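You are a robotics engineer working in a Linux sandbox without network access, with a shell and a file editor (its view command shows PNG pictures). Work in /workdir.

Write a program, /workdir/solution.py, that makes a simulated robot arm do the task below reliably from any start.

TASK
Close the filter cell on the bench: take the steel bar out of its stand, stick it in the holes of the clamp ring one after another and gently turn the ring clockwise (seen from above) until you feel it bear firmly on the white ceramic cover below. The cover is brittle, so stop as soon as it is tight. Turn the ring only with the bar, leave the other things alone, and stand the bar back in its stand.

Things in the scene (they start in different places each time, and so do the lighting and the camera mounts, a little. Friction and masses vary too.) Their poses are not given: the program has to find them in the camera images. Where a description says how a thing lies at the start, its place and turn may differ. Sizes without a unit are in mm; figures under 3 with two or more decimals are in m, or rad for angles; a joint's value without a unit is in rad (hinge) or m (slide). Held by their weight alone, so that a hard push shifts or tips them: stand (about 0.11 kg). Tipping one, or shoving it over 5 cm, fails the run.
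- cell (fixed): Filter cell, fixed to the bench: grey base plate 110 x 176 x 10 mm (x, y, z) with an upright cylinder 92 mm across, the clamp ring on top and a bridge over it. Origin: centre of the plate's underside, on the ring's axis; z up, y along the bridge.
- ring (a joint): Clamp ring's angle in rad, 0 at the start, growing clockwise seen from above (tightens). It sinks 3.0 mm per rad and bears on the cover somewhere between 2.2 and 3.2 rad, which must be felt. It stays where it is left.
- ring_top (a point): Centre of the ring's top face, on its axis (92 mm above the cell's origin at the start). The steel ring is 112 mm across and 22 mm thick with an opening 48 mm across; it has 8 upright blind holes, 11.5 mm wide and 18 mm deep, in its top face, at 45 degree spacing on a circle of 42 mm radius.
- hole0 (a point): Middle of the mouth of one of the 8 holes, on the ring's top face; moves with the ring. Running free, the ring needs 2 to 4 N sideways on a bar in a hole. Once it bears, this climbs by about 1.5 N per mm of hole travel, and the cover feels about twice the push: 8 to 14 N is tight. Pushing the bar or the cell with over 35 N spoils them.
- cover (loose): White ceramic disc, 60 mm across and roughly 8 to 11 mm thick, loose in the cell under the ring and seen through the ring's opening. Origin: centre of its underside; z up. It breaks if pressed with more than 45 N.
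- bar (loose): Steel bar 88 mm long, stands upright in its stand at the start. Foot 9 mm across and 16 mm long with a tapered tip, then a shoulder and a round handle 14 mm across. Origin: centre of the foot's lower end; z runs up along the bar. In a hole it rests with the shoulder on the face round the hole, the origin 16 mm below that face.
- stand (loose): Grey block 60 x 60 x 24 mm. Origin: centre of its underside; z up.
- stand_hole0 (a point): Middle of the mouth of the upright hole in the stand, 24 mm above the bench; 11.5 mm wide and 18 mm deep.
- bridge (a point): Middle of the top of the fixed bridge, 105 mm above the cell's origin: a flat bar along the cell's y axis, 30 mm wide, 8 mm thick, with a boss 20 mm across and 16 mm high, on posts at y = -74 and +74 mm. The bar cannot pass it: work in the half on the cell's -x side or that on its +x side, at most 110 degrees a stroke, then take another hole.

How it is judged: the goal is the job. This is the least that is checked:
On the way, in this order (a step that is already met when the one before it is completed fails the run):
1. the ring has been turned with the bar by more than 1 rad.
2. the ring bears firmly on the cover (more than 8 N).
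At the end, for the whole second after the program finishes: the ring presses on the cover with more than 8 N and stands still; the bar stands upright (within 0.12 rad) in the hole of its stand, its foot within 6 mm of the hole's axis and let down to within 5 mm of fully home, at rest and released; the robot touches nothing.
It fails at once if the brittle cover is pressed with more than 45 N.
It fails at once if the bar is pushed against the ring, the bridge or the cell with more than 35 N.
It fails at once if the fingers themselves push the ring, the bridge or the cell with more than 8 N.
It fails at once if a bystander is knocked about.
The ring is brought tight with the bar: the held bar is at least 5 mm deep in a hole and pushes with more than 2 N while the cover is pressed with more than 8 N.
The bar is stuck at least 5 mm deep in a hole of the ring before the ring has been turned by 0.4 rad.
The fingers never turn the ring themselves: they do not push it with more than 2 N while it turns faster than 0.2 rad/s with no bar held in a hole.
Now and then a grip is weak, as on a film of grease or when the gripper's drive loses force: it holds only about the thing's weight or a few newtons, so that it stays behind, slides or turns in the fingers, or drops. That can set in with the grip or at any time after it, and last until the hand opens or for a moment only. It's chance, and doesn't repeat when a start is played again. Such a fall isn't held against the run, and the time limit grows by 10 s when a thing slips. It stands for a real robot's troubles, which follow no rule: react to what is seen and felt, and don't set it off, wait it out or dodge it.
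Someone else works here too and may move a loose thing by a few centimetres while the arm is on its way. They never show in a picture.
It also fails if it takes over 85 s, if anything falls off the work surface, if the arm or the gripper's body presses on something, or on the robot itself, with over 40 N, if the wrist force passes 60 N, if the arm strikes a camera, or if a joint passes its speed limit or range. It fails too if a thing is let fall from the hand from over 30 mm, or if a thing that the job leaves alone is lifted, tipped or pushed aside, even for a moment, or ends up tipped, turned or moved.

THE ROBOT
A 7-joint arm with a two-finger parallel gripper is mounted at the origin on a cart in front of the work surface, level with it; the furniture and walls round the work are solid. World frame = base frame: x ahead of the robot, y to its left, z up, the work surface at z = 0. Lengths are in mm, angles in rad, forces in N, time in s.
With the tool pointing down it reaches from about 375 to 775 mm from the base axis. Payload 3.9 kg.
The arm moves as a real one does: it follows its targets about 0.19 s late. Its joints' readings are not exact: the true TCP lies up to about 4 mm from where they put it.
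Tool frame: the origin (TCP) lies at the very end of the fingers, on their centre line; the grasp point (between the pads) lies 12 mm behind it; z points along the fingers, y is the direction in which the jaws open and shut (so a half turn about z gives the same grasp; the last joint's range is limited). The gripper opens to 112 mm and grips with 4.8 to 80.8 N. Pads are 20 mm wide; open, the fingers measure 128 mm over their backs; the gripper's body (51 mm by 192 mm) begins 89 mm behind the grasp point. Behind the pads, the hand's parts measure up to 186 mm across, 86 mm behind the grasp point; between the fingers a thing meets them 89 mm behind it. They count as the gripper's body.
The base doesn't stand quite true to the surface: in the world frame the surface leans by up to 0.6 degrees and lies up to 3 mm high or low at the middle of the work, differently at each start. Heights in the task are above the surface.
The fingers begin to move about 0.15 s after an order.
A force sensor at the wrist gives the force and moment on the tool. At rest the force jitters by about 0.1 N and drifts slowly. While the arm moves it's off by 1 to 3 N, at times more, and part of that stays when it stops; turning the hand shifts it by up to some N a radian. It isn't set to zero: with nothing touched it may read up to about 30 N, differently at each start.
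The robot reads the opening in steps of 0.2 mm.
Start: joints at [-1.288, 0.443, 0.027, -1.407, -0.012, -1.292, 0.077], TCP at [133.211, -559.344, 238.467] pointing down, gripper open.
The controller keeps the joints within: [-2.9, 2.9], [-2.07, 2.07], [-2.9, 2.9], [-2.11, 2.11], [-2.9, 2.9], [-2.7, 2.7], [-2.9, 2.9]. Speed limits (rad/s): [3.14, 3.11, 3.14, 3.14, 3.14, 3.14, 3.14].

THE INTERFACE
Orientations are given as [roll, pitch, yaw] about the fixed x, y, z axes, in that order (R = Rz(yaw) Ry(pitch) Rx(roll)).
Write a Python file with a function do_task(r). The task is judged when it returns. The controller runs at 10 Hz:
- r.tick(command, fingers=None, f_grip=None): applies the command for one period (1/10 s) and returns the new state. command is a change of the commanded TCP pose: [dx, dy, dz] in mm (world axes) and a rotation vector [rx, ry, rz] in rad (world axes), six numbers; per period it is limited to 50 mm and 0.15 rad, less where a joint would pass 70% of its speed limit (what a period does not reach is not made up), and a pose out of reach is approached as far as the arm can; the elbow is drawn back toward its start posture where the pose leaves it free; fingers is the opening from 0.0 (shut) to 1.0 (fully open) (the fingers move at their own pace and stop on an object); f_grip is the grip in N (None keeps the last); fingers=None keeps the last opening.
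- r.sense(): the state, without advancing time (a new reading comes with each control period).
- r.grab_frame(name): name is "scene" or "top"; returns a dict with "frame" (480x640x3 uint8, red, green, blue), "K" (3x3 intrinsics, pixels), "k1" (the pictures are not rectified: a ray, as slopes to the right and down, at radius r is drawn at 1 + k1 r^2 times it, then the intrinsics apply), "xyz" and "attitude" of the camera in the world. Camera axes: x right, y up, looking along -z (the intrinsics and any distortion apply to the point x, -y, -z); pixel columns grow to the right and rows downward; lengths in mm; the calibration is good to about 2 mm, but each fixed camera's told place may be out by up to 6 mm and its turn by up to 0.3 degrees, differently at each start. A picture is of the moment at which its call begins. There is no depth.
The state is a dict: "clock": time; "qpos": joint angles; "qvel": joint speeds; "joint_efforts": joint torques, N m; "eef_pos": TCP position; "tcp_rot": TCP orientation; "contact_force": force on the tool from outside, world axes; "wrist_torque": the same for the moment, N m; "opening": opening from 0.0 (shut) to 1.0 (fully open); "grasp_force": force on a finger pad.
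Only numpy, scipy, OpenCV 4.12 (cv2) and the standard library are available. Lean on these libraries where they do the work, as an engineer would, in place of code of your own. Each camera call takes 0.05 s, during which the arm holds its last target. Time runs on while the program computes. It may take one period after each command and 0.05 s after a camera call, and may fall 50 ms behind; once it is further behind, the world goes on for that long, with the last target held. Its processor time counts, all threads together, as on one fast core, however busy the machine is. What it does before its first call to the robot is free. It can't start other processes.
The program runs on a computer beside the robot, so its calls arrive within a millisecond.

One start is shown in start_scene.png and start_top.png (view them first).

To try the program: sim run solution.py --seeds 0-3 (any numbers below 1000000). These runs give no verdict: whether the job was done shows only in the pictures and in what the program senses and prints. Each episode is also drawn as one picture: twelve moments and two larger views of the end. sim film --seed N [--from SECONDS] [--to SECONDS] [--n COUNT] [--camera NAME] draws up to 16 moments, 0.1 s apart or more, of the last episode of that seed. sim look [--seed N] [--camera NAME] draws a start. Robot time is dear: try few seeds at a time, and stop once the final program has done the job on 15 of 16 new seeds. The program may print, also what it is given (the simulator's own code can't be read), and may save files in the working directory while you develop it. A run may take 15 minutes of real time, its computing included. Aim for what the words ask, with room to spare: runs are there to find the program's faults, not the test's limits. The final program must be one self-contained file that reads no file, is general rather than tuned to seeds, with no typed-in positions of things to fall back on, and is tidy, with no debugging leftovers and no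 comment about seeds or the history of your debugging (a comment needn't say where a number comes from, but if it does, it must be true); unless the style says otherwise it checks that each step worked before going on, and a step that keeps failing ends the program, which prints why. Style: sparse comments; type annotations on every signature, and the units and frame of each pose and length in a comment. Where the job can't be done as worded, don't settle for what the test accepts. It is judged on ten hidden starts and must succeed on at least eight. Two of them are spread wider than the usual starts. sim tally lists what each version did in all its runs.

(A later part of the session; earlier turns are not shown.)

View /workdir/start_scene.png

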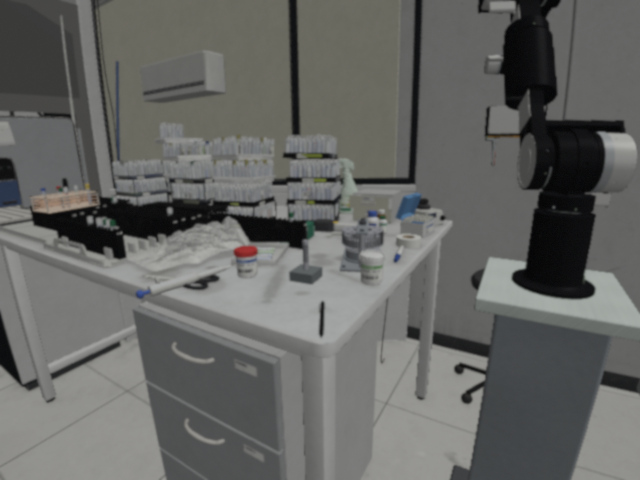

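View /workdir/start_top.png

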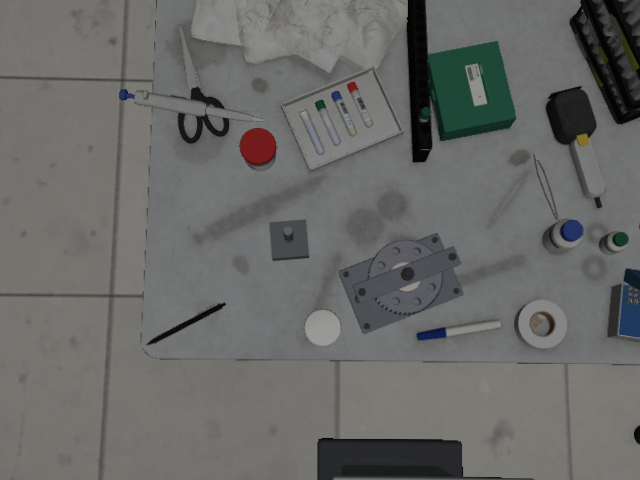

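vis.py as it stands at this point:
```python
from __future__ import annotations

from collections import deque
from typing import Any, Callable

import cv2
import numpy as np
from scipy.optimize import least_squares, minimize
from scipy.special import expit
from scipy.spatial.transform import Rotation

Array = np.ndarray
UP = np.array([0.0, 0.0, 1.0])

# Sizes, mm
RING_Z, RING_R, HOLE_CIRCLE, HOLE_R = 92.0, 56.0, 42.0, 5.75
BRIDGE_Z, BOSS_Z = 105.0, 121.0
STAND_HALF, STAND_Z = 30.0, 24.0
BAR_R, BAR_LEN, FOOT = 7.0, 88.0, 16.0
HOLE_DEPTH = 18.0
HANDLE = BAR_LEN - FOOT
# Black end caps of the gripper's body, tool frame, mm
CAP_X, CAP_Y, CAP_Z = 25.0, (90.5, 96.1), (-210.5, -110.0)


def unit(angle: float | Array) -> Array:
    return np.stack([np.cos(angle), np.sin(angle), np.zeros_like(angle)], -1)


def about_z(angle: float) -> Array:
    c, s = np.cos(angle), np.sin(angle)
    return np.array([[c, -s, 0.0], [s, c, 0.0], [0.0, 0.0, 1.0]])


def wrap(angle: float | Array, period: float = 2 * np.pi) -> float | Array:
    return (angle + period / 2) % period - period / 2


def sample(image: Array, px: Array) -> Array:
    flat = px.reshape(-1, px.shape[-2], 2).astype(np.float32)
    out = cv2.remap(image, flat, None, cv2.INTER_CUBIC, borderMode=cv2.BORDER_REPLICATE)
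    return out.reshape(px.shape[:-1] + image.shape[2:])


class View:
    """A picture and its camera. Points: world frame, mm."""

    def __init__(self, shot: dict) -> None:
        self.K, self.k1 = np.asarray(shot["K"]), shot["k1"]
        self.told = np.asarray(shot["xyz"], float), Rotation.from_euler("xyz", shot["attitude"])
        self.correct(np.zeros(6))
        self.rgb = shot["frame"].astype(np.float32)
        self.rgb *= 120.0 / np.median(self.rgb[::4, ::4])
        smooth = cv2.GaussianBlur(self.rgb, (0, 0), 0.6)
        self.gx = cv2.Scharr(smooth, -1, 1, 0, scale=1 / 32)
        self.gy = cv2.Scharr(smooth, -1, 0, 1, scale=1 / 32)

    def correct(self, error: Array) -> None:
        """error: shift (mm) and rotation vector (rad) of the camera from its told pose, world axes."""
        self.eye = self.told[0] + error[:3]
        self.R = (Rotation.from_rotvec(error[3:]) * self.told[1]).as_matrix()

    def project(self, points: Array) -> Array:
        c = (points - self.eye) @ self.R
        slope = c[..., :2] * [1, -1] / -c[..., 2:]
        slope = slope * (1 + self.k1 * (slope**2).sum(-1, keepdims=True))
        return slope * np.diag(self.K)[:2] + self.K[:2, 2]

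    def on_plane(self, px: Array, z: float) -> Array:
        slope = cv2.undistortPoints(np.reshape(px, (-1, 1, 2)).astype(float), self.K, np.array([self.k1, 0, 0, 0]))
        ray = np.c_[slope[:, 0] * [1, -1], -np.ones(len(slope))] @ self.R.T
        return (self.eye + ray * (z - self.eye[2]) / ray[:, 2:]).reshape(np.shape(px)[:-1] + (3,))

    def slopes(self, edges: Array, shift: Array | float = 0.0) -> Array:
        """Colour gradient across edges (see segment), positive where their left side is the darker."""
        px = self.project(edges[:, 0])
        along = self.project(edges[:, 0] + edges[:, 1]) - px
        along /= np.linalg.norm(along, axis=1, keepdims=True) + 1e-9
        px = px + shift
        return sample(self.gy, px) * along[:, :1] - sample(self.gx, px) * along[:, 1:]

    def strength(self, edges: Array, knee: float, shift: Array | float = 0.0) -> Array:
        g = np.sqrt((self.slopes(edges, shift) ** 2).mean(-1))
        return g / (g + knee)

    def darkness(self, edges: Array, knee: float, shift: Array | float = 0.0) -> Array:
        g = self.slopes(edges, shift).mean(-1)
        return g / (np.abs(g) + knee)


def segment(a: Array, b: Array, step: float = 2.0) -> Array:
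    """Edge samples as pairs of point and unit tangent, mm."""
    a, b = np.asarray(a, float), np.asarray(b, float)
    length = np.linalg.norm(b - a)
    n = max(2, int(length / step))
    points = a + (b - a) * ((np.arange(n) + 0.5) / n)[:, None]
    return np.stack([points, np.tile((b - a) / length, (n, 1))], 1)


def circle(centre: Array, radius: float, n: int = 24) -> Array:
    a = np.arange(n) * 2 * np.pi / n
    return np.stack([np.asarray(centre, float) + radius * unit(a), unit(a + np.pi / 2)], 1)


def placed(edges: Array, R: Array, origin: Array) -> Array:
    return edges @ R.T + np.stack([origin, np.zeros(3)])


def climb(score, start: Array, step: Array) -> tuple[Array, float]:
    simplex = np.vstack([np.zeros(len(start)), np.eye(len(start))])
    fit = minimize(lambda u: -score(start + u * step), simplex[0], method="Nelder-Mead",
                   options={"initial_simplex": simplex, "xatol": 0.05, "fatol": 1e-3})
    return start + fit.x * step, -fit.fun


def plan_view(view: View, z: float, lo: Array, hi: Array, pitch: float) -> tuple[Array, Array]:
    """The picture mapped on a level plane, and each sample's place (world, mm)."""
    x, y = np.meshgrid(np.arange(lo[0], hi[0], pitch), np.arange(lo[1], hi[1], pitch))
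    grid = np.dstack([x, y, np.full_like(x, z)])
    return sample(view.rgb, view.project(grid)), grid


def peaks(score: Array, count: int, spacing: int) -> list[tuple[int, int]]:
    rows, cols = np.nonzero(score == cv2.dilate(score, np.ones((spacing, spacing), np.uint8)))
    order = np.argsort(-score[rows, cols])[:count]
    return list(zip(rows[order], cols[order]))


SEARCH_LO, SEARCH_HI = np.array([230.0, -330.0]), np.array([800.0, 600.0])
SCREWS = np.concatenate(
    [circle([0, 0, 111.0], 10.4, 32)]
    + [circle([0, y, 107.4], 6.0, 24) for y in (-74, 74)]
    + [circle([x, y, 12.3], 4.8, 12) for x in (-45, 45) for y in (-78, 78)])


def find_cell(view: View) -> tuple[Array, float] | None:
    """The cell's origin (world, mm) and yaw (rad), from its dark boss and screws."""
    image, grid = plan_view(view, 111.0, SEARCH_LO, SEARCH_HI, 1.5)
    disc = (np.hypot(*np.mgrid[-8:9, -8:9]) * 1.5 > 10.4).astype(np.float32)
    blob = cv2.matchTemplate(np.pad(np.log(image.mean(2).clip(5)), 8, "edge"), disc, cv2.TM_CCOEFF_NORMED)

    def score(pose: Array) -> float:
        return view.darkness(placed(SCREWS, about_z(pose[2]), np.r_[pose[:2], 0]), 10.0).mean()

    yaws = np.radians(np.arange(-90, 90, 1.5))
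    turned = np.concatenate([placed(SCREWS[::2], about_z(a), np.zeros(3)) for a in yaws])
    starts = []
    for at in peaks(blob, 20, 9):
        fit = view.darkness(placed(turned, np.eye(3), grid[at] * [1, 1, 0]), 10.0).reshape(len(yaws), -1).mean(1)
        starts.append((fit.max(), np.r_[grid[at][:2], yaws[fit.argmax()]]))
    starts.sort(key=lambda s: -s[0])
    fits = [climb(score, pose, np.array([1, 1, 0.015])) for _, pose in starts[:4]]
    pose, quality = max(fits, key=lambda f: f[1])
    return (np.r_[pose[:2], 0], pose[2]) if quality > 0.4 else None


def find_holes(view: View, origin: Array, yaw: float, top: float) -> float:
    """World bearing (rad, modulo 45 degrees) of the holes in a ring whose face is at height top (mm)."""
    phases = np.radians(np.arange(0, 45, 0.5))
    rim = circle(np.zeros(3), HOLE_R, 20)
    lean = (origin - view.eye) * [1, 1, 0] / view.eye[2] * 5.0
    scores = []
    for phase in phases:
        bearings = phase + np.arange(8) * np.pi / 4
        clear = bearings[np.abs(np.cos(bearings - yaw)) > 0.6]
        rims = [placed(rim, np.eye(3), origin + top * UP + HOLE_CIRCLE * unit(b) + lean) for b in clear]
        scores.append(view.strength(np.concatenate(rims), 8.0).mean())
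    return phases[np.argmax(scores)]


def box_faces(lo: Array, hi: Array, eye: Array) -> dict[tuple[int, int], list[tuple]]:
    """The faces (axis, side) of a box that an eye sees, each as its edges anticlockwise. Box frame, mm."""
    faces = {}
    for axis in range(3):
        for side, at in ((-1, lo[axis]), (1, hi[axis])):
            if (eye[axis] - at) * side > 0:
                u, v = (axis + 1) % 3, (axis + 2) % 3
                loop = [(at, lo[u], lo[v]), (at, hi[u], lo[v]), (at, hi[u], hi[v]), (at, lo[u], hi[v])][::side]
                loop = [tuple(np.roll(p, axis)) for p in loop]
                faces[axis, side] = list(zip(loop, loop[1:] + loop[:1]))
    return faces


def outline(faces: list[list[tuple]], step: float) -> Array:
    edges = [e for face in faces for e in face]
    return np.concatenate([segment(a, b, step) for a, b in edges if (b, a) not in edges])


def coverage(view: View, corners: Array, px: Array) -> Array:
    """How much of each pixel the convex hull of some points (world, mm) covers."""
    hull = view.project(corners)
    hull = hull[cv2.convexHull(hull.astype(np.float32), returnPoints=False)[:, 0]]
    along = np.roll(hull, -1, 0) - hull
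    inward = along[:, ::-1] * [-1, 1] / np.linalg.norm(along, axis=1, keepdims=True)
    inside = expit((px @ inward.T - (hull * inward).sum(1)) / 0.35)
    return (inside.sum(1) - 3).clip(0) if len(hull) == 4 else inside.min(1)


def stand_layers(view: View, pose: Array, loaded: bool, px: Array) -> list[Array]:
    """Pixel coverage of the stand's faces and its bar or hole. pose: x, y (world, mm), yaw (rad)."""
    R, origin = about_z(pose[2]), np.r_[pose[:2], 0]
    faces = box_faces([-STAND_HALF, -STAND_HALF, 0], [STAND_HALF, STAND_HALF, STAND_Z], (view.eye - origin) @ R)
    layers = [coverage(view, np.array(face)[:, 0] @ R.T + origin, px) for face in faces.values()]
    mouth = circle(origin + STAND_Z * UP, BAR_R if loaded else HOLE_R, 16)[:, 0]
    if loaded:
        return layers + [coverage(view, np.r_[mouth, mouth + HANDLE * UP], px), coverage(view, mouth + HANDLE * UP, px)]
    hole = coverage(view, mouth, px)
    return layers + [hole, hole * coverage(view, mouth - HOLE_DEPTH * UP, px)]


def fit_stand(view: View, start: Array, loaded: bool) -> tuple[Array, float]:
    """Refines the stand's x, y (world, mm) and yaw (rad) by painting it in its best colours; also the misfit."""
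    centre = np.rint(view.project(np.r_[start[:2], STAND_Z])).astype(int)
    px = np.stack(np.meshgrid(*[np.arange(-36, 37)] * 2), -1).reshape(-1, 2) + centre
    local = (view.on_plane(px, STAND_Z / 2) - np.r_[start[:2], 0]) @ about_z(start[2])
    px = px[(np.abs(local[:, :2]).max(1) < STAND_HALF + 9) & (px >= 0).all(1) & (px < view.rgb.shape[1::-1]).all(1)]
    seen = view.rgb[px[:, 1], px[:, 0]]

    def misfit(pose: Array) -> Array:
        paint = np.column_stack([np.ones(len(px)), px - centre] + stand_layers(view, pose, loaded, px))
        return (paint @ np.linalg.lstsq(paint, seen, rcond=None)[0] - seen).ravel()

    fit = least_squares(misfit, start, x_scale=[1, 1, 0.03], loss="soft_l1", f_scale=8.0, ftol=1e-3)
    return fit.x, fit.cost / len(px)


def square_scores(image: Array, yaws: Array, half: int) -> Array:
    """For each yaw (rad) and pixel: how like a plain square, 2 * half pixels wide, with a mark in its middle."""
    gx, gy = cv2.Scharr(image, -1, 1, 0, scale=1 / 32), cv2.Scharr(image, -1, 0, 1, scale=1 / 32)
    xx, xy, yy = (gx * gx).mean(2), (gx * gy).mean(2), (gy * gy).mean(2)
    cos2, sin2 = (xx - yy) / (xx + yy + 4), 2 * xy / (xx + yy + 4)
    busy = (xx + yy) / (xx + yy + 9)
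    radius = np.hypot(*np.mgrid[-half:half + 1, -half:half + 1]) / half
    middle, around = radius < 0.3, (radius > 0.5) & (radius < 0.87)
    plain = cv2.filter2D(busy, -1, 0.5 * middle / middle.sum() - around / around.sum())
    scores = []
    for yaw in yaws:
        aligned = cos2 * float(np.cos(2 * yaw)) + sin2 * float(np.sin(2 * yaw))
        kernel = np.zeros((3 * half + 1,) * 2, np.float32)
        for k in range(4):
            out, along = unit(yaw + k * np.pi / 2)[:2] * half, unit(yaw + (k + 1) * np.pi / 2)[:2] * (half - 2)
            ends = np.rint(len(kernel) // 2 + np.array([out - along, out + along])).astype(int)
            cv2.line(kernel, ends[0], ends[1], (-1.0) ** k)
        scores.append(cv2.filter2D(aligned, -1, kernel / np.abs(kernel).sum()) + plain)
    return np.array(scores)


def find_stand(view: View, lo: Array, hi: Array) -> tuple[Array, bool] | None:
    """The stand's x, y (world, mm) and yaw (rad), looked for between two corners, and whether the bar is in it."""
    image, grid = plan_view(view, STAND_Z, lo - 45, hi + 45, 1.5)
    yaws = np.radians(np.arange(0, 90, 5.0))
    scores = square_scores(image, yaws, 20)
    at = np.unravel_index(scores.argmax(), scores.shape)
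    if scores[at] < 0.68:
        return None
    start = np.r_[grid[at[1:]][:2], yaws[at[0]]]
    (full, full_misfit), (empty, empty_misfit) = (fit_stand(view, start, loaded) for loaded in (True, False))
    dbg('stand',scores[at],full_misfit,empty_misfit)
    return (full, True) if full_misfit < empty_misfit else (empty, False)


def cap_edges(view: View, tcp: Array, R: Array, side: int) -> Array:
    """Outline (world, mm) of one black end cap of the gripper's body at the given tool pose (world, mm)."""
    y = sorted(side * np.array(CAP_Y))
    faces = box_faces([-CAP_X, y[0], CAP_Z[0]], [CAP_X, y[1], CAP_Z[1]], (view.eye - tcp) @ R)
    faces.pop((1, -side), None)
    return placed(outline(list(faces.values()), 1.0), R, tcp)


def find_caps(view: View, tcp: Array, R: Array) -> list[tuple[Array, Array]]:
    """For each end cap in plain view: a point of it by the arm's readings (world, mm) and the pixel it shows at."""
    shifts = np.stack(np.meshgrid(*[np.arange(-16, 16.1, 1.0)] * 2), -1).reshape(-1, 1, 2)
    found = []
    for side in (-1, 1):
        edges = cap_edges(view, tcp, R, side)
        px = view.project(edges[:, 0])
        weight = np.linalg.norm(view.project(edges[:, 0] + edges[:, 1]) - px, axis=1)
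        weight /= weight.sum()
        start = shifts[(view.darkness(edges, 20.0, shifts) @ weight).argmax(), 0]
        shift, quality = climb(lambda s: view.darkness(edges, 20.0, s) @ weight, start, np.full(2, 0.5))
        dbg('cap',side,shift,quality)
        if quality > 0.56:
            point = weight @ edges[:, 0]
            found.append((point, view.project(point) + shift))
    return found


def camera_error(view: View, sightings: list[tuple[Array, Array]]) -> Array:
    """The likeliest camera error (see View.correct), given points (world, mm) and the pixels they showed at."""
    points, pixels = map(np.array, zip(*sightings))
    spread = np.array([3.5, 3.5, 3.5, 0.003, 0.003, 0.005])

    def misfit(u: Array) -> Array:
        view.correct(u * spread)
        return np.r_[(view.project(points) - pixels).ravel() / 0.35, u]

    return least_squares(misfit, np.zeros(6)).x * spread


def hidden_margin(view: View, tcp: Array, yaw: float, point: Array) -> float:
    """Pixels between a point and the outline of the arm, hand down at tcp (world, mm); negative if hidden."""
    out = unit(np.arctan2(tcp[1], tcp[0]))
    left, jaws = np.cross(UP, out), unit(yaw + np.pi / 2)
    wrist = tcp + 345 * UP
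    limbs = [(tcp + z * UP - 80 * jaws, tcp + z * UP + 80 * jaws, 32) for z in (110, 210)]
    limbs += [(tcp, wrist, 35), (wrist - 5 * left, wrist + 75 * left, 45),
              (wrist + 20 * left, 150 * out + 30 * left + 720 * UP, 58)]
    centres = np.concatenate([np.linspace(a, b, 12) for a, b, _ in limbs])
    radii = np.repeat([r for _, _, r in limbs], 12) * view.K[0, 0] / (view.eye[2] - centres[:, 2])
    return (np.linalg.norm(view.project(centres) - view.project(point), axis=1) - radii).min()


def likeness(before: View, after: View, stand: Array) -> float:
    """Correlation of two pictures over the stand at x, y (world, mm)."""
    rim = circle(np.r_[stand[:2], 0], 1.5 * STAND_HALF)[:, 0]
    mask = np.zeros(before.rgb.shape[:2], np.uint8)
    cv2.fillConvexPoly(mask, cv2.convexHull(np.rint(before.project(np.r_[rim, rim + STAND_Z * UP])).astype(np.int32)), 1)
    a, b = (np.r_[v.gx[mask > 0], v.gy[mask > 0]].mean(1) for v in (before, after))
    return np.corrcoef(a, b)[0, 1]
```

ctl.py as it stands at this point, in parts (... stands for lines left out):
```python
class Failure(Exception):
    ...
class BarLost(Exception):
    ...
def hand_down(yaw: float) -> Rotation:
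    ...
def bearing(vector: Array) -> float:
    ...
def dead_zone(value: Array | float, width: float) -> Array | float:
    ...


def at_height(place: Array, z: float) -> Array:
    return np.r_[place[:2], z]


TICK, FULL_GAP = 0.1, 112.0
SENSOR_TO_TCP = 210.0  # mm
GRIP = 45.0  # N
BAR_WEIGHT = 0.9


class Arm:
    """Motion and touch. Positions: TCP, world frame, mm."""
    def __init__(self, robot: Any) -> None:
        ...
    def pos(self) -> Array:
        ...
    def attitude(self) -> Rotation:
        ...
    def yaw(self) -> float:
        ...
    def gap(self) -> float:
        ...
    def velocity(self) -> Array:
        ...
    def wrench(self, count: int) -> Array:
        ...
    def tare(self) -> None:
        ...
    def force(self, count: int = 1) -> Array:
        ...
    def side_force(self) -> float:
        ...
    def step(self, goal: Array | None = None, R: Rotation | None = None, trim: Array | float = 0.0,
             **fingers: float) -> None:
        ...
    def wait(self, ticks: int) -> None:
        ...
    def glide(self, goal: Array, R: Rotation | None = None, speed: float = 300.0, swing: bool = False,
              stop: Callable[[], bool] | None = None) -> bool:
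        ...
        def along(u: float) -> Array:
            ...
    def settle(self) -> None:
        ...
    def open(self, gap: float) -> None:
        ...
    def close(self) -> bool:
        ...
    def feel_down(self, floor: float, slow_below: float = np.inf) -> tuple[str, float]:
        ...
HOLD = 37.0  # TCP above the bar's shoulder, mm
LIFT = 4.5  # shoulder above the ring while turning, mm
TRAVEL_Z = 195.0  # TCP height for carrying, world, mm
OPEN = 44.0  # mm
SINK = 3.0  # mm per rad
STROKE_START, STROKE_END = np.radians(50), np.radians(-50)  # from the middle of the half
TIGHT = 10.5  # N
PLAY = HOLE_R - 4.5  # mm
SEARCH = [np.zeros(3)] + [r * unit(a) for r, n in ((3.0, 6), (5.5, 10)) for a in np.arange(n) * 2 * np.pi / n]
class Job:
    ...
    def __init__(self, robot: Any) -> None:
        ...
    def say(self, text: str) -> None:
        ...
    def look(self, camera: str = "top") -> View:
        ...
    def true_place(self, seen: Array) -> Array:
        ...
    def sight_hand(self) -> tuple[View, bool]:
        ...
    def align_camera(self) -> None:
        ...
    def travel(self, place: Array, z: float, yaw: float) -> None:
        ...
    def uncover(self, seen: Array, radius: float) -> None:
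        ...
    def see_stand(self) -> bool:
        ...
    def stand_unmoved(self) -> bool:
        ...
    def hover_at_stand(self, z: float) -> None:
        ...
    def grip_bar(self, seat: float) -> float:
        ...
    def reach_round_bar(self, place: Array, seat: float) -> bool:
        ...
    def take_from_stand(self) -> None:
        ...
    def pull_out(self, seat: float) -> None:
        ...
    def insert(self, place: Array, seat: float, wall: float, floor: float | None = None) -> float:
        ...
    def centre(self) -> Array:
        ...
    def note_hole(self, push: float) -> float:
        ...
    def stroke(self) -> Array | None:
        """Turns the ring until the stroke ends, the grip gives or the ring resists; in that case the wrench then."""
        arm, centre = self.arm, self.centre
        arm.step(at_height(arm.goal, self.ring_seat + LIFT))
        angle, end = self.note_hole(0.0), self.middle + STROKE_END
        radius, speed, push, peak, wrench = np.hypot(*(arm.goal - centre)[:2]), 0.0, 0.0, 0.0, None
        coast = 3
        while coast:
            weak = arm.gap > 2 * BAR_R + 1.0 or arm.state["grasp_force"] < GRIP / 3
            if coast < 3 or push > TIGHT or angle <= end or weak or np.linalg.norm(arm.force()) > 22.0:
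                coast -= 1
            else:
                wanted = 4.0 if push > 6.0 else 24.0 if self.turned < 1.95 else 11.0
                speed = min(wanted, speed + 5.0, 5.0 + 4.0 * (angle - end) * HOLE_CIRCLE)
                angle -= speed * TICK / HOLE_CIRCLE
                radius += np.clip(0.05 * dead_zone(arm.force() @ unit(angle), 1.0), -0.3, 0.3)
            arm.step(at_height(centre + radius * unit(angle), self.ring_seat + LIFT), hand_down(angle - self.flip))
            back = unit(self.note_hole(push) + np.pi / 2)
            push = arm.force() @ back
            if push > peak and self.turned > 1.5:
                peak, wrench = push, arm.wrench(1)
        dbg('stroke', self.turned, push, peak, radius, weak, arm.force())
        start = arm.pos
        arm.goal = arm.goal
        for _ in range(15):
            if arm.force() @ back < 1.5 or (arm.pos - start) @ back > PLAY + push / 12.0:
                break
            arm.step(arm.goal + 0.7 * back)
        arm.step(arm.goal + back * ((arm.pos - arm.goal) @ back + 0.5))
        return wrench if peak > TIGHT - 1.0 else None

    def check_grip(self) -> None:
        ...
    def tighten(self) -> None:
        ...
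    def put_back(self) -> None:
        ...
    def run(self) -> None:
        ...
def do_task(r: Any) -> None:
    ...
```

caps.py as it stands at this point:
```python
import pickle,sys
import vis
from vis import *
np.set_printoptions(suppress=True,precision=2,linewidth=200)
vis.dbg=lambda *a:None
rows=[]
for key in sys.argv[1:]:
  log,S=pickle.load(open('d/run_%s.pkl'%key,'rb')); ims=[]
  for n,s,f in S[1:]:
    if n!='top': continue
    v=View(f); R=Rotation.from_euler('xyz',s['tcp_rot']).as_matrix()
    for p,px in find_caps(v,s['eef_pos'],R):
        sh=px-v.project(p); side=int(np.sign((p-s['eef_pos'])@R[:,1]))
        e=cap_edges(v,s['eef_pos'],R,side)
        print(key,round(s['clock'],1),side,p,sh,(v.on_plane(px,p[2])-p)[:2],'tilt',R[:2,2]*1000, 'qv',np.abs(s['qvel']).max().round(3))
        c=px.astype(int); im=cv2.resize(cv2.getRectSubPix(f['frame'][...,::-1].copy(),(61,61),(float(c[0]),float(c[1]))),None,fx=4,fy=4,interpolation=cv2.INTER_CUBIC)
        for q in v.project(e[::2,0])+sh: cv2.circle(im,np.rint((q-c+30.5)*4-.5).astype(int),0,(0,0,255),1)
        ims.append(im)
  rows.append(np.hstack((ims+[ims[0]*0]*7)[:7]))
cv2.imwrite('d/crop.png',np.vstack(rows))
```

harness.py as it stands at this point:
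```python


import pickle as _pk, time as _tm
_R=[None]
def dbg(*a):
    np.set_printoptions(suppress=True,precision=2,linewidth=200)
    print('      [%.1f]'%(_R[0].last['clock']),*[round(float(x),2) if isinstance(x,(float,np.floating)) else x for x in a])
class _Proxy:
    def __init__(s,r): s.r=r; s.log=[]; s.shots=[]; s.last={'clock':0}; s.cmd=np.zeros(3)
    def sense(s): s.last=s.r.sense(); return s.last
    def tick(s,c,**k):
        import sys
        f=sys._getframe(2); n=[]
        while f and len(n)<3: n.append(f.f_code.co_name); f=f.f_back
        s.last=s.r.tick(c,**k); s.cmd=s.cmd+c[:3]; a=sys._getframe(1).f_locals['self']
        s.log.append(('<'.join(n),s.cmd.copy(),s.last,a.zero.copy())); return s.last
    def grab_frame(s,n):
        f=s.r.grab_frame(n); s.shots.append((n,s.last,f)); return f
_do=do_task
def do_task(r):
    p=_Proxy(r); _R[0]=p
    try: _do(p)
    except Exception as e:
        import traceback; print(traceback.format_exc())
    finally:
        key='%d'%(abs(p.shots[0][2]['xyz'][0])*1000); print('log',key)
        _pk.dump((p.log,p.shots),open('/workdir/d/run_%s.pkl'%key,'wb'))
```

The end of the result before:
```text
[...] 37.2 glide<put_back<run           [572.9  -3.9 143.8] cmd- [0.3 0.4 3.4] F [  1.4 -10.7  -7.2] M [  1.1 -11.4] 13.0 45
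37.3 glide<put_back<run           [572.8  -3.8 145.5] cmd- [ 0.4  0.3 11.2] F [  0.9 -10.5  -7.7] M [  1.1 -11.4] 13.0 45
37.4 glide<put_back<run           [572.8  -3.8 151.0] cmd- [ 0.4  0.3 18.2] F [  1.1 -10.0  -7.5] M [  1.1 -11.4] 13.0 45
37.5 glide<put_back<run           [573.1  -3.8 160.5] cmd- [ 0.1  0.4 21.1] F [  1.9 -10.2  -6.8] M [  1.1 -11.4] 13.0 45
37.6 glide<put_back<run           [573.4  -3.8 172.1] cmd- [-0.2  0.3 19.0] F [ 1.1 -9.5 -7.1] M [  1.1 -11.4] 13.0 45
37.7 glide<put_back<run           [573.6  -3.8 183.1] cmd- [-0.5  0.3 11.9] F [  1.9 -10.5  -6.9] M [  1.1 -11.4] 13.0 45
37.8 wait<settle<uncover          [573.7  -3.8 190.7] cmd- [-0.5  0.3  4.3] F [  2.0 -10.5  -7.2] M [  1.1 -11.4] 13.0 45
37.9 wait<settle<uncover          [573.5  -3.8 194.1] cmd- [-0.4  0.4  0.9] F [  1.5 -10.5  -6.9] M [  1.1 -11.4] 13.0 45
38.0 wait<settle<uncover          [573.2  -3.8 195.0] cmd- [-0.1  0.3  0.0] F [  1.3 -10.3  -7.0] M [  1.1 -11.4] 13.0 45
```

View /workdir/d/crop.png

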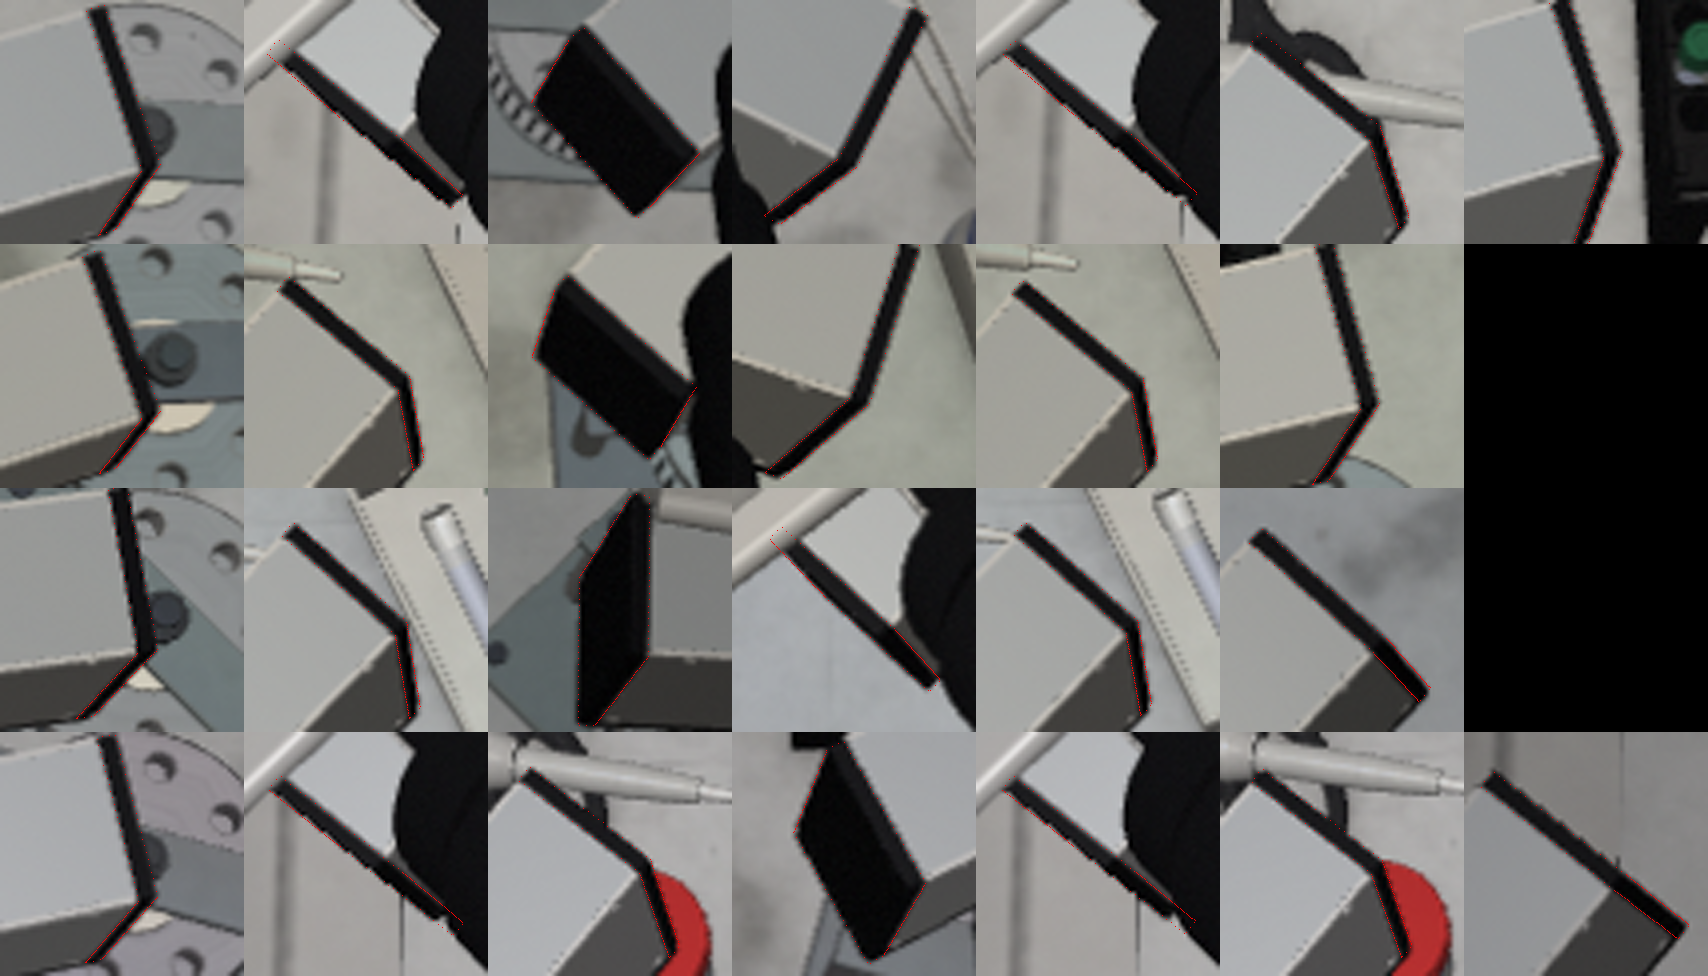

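```bash
cd /workdir; python3 - <<'E'
s=open('vis.py').read()
a=s.index("        px = view.project(edges[:, 0])\n        weight"); b=s.index("def camera_error")
s=s[:a]+'''        along = view.project(edges[:, 0] + edges[:, 1]) - view.project(edges[:, 0])
        length = np.linalg.norm(along, axis=1)
        weight = length / length.sum()
        start = shifts[(view.darkness(edges, 20.0, shifts) @ weight).argmax(), 0]
        shift, quality = climb(lambda s: view.darkness(edges, 20.0, s) @ weight, start, np.full(2, 0.5))
        support = along.T * (view.darkness(edges, 20.0, shift) / length) @ along
        dbg('cap',side,shift,quality,np.linalg.eigvalsh(support)[0])
        if quality > 0.52 and np.linalg.eigvalsh(support)[0] > 3.5:
            point = weight @ edges[:, 0]
            found.append((point, view.project(point) + shift))
    return found


'''+s[b:]
open('vis.py','w').write(s)
s=open('ctl.py').read().replace("SENSOR_TO_TCP = 210.0","SENSOR_TO_TCP = 215.0").replace("        arm.goal = arm.goal\n","")
open('ctl.py','w').write(s)
s=open('caps.py').read().replace("vis.dbg=lambda *a:None","vis.dbg=lambda *a:a[3]>.45 and print('        ',*[np.round(x,2) for x in a[1:]])")
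open('caps.py','w').write(s)
E
python3 caps.py 275018 285951 258356 262210 | cut -c1-90
```

```text
         1 [ 2.05 -2.17] 0.61 17.34
275018 4.6 1 [500.84  61.73 388.9 ] [ 2.05 -2.17] [ 2.63 -2.47] tilt [1.9 0.3] qv 0.12
         -1 [ 2.04 -4.86] 0.6 4.23
         1 [ 2.8  -3.63] 0.56 8.09
275018 7.3 -1 [494.24 448.46 279.72] [ 2.04 -4.86] [ 6.45 -2.36] tilt [-1.7  -1.35] qv 0.0
275018 7.3 1 [634.11 324.54 307.42] [ 2.8  -3.63] [ 4.93 -3.54] tilt [-1.7  -1.35] qv 0.06
         -1 [ 1.55 -2.74] 0.63 25.99
275018 14.7 -1 [466.82  56.36 340.06] [ 1.55 -2.74] [ 3.43 -1.98] tilt [1.1  3.64] qv 0.01
         1 [ 1.43 -1.67] 0.63 7.8
275018 39.9 1 [470.7  -49.51 386.27] [ 1.43 -1.67] [ 2.   -1.75] tilt [ 0.74 -0.7 ] qv 0.0
         -1 [ 4.07 -3.01] 0.57 1.63
         1 [ 2.79 -3.6 ] 0.58 8.17
275018 43.1 1 [630.6  325.32 299.01] [ 2.79 -3.6 ] [ 4.92 -3.54] tilt [-1.61 -1.16] qv 0.0
         1 [ 2.61 -2.35] 0.64 13.35
275018 51.1 1 [591.2   96.76 386.06] [ 2.61 -2.35] [ 2.94 -3.17] tilt [0.79 1.56] qv 0.039
         1 [-3.68  4.38] 0.6 17.36
285951 4.4 1 [477.5   59.48 390.03] [-3.68  4.38] [-5.1   4.47] tilt [1.56 0.03] qv 0.135
         -1 [-3.08  2.  ] 0.49 2.56
         1 [-2.37  3.68] 0.65 12.48
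285951 6.9 1 [600.2  256.77 309.29] [-2.37  3.68] [-4.79  3.06] tilt [-1.7  -1.22] qv 0.07
         -1 [-3.8   3.18] 0.6 21.2
285951 13.7 -1 [492.91  97.44 340.44] [-3.8   3.18] [-3.88  4.78] tilt [1.53 1.38] qv 0.00
         1 [-4.6   5.06] 0.64 11.23
285951 38.1 1 [532.1  -88.18 384.35] [-4.6   5.06] [-5.98  5.72] tilt [ 0.88 -0.5 ] qv 0.0
         -1 [3.24 7.23] 0.52 2.2
         1 [-2.39  3.6 ] 0.66 12.52
285951 41.2 1 [597.98 257.99 300.75] [-2.39  3.6 ] [-4.73  3.11] tilt [-1.76 -1.08] qv 0.0
         1 [-3.53  4.79] 0.64 16.63
285951 49.2 1 [543.84  37.08 386.96] [-3.53  4.79] [-5.72  4.38] tilt [0.9  1.62] qv 0.039
         1 [ 1.21 -2.52] 0.6 18.86
258356 4.1 1 [488.39 -36.99 387.1 ] [ 1.21 -2.52] [ 3.05 -1.65] tilt [ 1.66 -0.01] qv 0.11
         -1 [ 3.37 -2.16] 0.55 1.8
         1 [ 1.42 -3.72] 0.64 11.83
258356 7.0 1 [605.08 234.06 309.05] [ 1.42 -3.72] [ 5.04 -1.99] tilt [-0.67 -0.4 ] qv 0.07
         -1 [ 1.36 -3.22] 0.58 9.71
258356 14.4 -1 [513.54 -13.11 338.24] [ 1.36 -3.22] [ 4.11 -1.96] tilt [-1.75  0.07] qv 0.
         -1 [ 1.42 -3.25] 0.53 5.48
258356 49.2 -1 [524.24 -15.38 357.44] [ 1.42 -3.25] [ 4.09 -2.01] tilt [ 0.8  -0.37] qv 0.
         -1 [ 1.08 -4.29] 0.58 3.52
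         1 [ 1.43 -3.72] 0.64 11.75
258356 52.5 -1 [473.17 370.54 271.03] [ 1.08 -4.29] [ 5.79 -1.44] tilt [-2.07 -1.26] qv 0.
258356 52.5 1 [601.7  234.93 299.88] [ 1.43 -3.72] [ 5.08 -2.02] tilt [-2.07 -1.26] qv 0.0
         1 [ 1.18 -4.31] 0.65 5.52
258356 60.4 1 [438.03 335.39 389.93] [ 1.18 -4.31] [ 5.18 -1.42] tilt [0.63 1.03] qv 0.023
         1 [4.96 0.03] 0.61 18.2
262210 4.2 1 [478.25   4.23 388.33] [4.96 0.03] [-0.12 -5.85] tilt [ 1.5  -0.02] qv 0.124
         -1 [8.81 1.97] 0.56 1.67
         1 [ 5.16 -0.32] 0.6 9.3
262210 7.0 1 [606.63 306.52 308.62] [ 5.16 -0.32] [ 0.35 -6.75] tilt [-0.15  0.01] qv 0.07
         -1 [ 4.87 -0.76] 0.62 15.94
262210 14.3 -1 [528.34  50.83 340.32] [ 4.87 -0.76] [ 0.88 -6.12] tilt [1.94 1.42] qv 0.03
         -1 [9.09 2.18] 0.57 1.6
         1 [ 4.99 -0.45] 0.6 8.09
262210 45.8 1 [606.2  309.88 299.55] [ 4.99 -0.45] [ 0.53 -6.58] tilt [-1.63 -1.36] qv 0.0
         1 [ 5.71 -0.55] 0.66 5.46
262210 53.4 1 [435.71 401.64 388.25] [ 5.71 -0.55] [ 0.56 -6.7 ] tilt [0.51 0.69] qv 0.021
```

```bash
cd /workdir; sed -i 's/eigvalsh(support)\[0\] > 3.5/eigvalsh(support)[0] > 5.0/' vis.py; python3 - <<'E'
s=open('harness.py').read()
s=s.replace("        import traceback; print(traceback.format_exc())\n","        import traceback; print(p.last['clock'],traceback.format_exc())\n        for i in range(30): r.tick([0,-15*(i>5),10*(i<6),0,0,0])\n        for i in range(5): p.last=r.tick([0]*6)\n        p.grab_frame('top'); p.grab_frame('scene')\n")
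open('harness.py','w').write(s)
E
cat vis.py ctl.py harness.py > dev.py; sim run dev.py --seeds 4-11 | grep -Ev ' cap |error|\] stand|shift 0|likeness 1.0|printed|drawn'
```

```text
seed 4: ran (49.37 s, 0.77 s of it while the program computed)
  peaks (forces smoothed over 0.04 s; joint_speed as a share of its limit): {'wrist_N': 14.74, 'joint_speed': 0.36}
      9.8 s  bar taken from its stand
          [17.7] feel firm 2.15 [ 0.18 -0.17]
          [21.3] stroke 1.62 2.72 3.48 40.72 False [ 3.05  0.56 -0.72]
          [22.6] check firm -0.01
     23.2 s  ring at 1.62 rad, running free
          [28.0] feel nothing 5.38 [-0.08  0.06]
          [32.7] stroke 2.57 10.98 10.98 41.18 False [ 3.3  10.47  5.07]
          [35.3] check firm -0.08
     36.3 s  ring at 2.57 rad, resisting with 11.1 N
          [44.8] feel firm 1.83 [-0.08 -0.12]
     47.8 s  the bar is back in its stand
    log 284509
seed 5: ran (51.58 s, 0.78 s of it while the program computed)
  peaks (forces smoothed over 0.04 s; joint_speed as a share of its limit): {'wrist_N': 21.18, 'joint_speed': 0.38}
     10.3 s  bar taken from its stand
          [18.4] feel firm -1.38 [-0.   -0.13]
          [22.0] stroke 1.59 3.06 4.17 41.38 False [1.66 2.57 1.97]
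          [23.6] check firm -0.72
     24.2 s  ring at 1.59 rad, running free
          [26.3] made up [-1.86  1.13 -2.64] 0.0
          [27.3] made up [ 2.4  -0.98  2.3 ] 0.01
          [30.0] feel nothing 4.69 [-0.53 -0.16]
          [35.1] stroke 2.94 10.34 11.74 41.32 False [2.92 9.93 6.58]
          [37.1] check firm 0.14
     38.0 s  ring at 2.94 rad, resisting with 11.9 N
          [39.9] shift 1.43
          [47.0] feel firm -0.01 [-0.23  0.2 ]
     50.0 s  the bar is back in its stand
    log 250089
seed 6: ran (51.89 s, 0.69 s of it while the program computed)
  peaks (forces smoothed over 0.04 s; joint_speed as a share of its limit): {'wrist_N': 11.34, 'joint_speed': 0.36}
     10.2 s  bar taken from its stand
          [18.6] feel firm -0.36 [ 0.25 -0.09]
          [22.2] stroke 1.62 2.82 4.07 40.31 False [ 2.82  0.78 -0.83]
          [23.5] check firm -0.1
     24.1 s  ring at 1.62 rad, running free
          [26.3] made up [-1.35  1.94 -3.72] 0.01
          [26.9] made up [ 1.05 -1.77  3.03] 0.01
          [29.7] feel nothing 4.43 [-0.14 -0.05]
          [34.8] stroke 2.69 11.14 11.14 41.5 False [8.2  8.1  1.15]
          [37.4] check firm 0.09
     38.4 s  ring at 2.69 rad, resisting with 10.7 N
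          [47.5] feel firm -0.15 [-0.11 -0.13]
     50.4 s  the bar is back in its stand
    log 267715
seed 7: ran (59.54 s, 0.54 s of it while the program computed)
  peaks (forces smoothed over 0.04 s; joint_speed as a share of its limit): {'wrist_N': 18.13, 'joint_speed': 0.36}
      9.8 s  bar taken from its stand
          [17.5] feel firm 1.18 [ 0.2  -0.08]
          [21.1] stroke 1.62 3.01 4.04 40.64 False [ 3.09  1.08 -0.69]
          [22.3] check firm -0.51
     22.9 s  ring at 1.62 rad, running free
          [27.7] feel nothing 5.42 [-0.06  0.56]
          [33.3] stroke 3.18 5.19 5.23 41.76 False [ 4.62  2.65 -3.39]
          [34.8] check firm -0.12
     35.4 s  ring at 3.18 rad, running free
          [40.2] feel nothing 5.31 [0.18 0.15]
          [42.5] stroke 3.31 10.87 10.93 41.16 False [-6.65  8.62  2.96]
          [44.8] check firm 0.53
     45.8 s  ring at 3.31 rad, resisting with 10.9 N
          [55.2] feel firm -0.1 [0.1  0.03]
     58.0 s  the bar is back in its stand
    log 268851
seed 8: ran (51.8 s, 0.7 s of it while the program computed)
  peaks (forces smoothed over 0.04 s; joint_speed as a share of its limit): {'wrist_N': 14.97, 'joint_speed': 0.35}
     10.4 s  bar taken from its stand
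          [18.7] feel firm 0.34 [0.16 0.24]
          [22.3] stroke 1.57 4.07 5.07 41.84 False [2.79 3.11 2.69]
          [23.9] check firm -0.13
     24.5 s  ring at 1.57 rad, running free
          [26.7] made up [-1.58  1.53 -2.41] 0.0
          [27.4] made up [ 3.09 -1.39  2.43] 0.01
          [30.5] feel nothing 2.21 [ 0.55 -0.47]
          [35.4] stroke 2.88 9.81 10.62 41.05 False [ 0.01 10.14  8.58]
          [37.5] check firm 0.08
     38.4 s  ring at 2.88 rad, resisting with 10.2 N
          [47.3] feel firm -0.12 [ 0.09 -0.04]
     50.3 s  the bar is back in its stand
    log 254926
seed 9: ran (51.09 s, 0.79 s of it while the program computed)
  peaks (forces smoothed over 0.04 s; joint_speed as a share of its limit): {'wrist_N': 18.27, 'joint_speed': 0.41}
     10.1 s  bar taken from its stand
          [18.5] feel firm 0.56 [ 0.23 -0.27]
          [22.2] stroke 1.55 5.22 5.22 40.63 False [-0.73 -5.26  2.22]
          [23.7] check firm -0.28
     24.3 s  ring at 1.55 rad, running free
          [29.7] feel nothing 5.41 [-3.51  0.53]
          [34.4] stroke 2.53 12.79 12.79 37.48 False [  3.86 -12.21  -1.25]
          [36.7] check firm 0.2
     37.7 s  ring at 2.53 rad, resisting with 12.4 N
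          [46.5] feel firm -0.06 [ 0.13 -0.03]
     49.5 s  the bar is back in its stand
    log 256082
seed 10: ran (50.55 s, 0.65 s of it while the program computed)
  peaks (forces smoothed over 0.04 s; joint_speed as a share of its limit): {'wrist_N': 17.41, 'joint_speed': 0.36}
      9.5 s  bar taken from its stand
          [18.1] feel firm -0.88 [ 0.35 -0.19]
          [21.7] stroke 1.64 2.83 3.93 41.27 False [ 3.1  -1.39 -2.96]
          [23.1] check firm -0.13
     23.7 s  ring at 1.64 rad, running free
          [28.3] feel nothing 5.68 [ 0.79 -0.02]
          [33.4] stroke 2.71 11.32 11.32 43.7 False [11.12  4.07 -1.73]
          [35.8] check firm 0.15
     36.7 s  ring at 2.71 rad, resisting with 10.8 N
          [46.1] feel firm -0.14 [ 0.06 -0.09]
     49.0 s  the bar is back in its stand
    log 273345
seed 11: ran (52.05 s, 0.75 s of it while the program computed)
  peaks (forces smoothed over 0.04 s; joint_speed as a share of its limit): {'wrist_N': 15.43, 'joint_speed': 0.36}
     10.0 s  bar taken from its stand
          [18.6] feel firm 0.56 [ 0.29 -0.15]
          [22.3] stroke 1.64 2.72 3.66 40.47 False [ 2.9   0.57 -1.06]
          [23.7] check firm -0.01
     24.3 s  ring at 1.64 rad, running free
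          [29.0] feel nothing 5.43 [0.57 0.14]
          [34.8] stroke 3.17 8.85 10.17 40.78 False [ 5.6   7.39 -4.45]
          [36.8] check firm 0.05
     37.7 s  ring at 3.17 rad, resisting with 10.1 N
          [47.3] feel firm -0.06 [ 0.01 -0.  ]
     50.5 s  the bar is back in its stand
    log 246745
8 run
```

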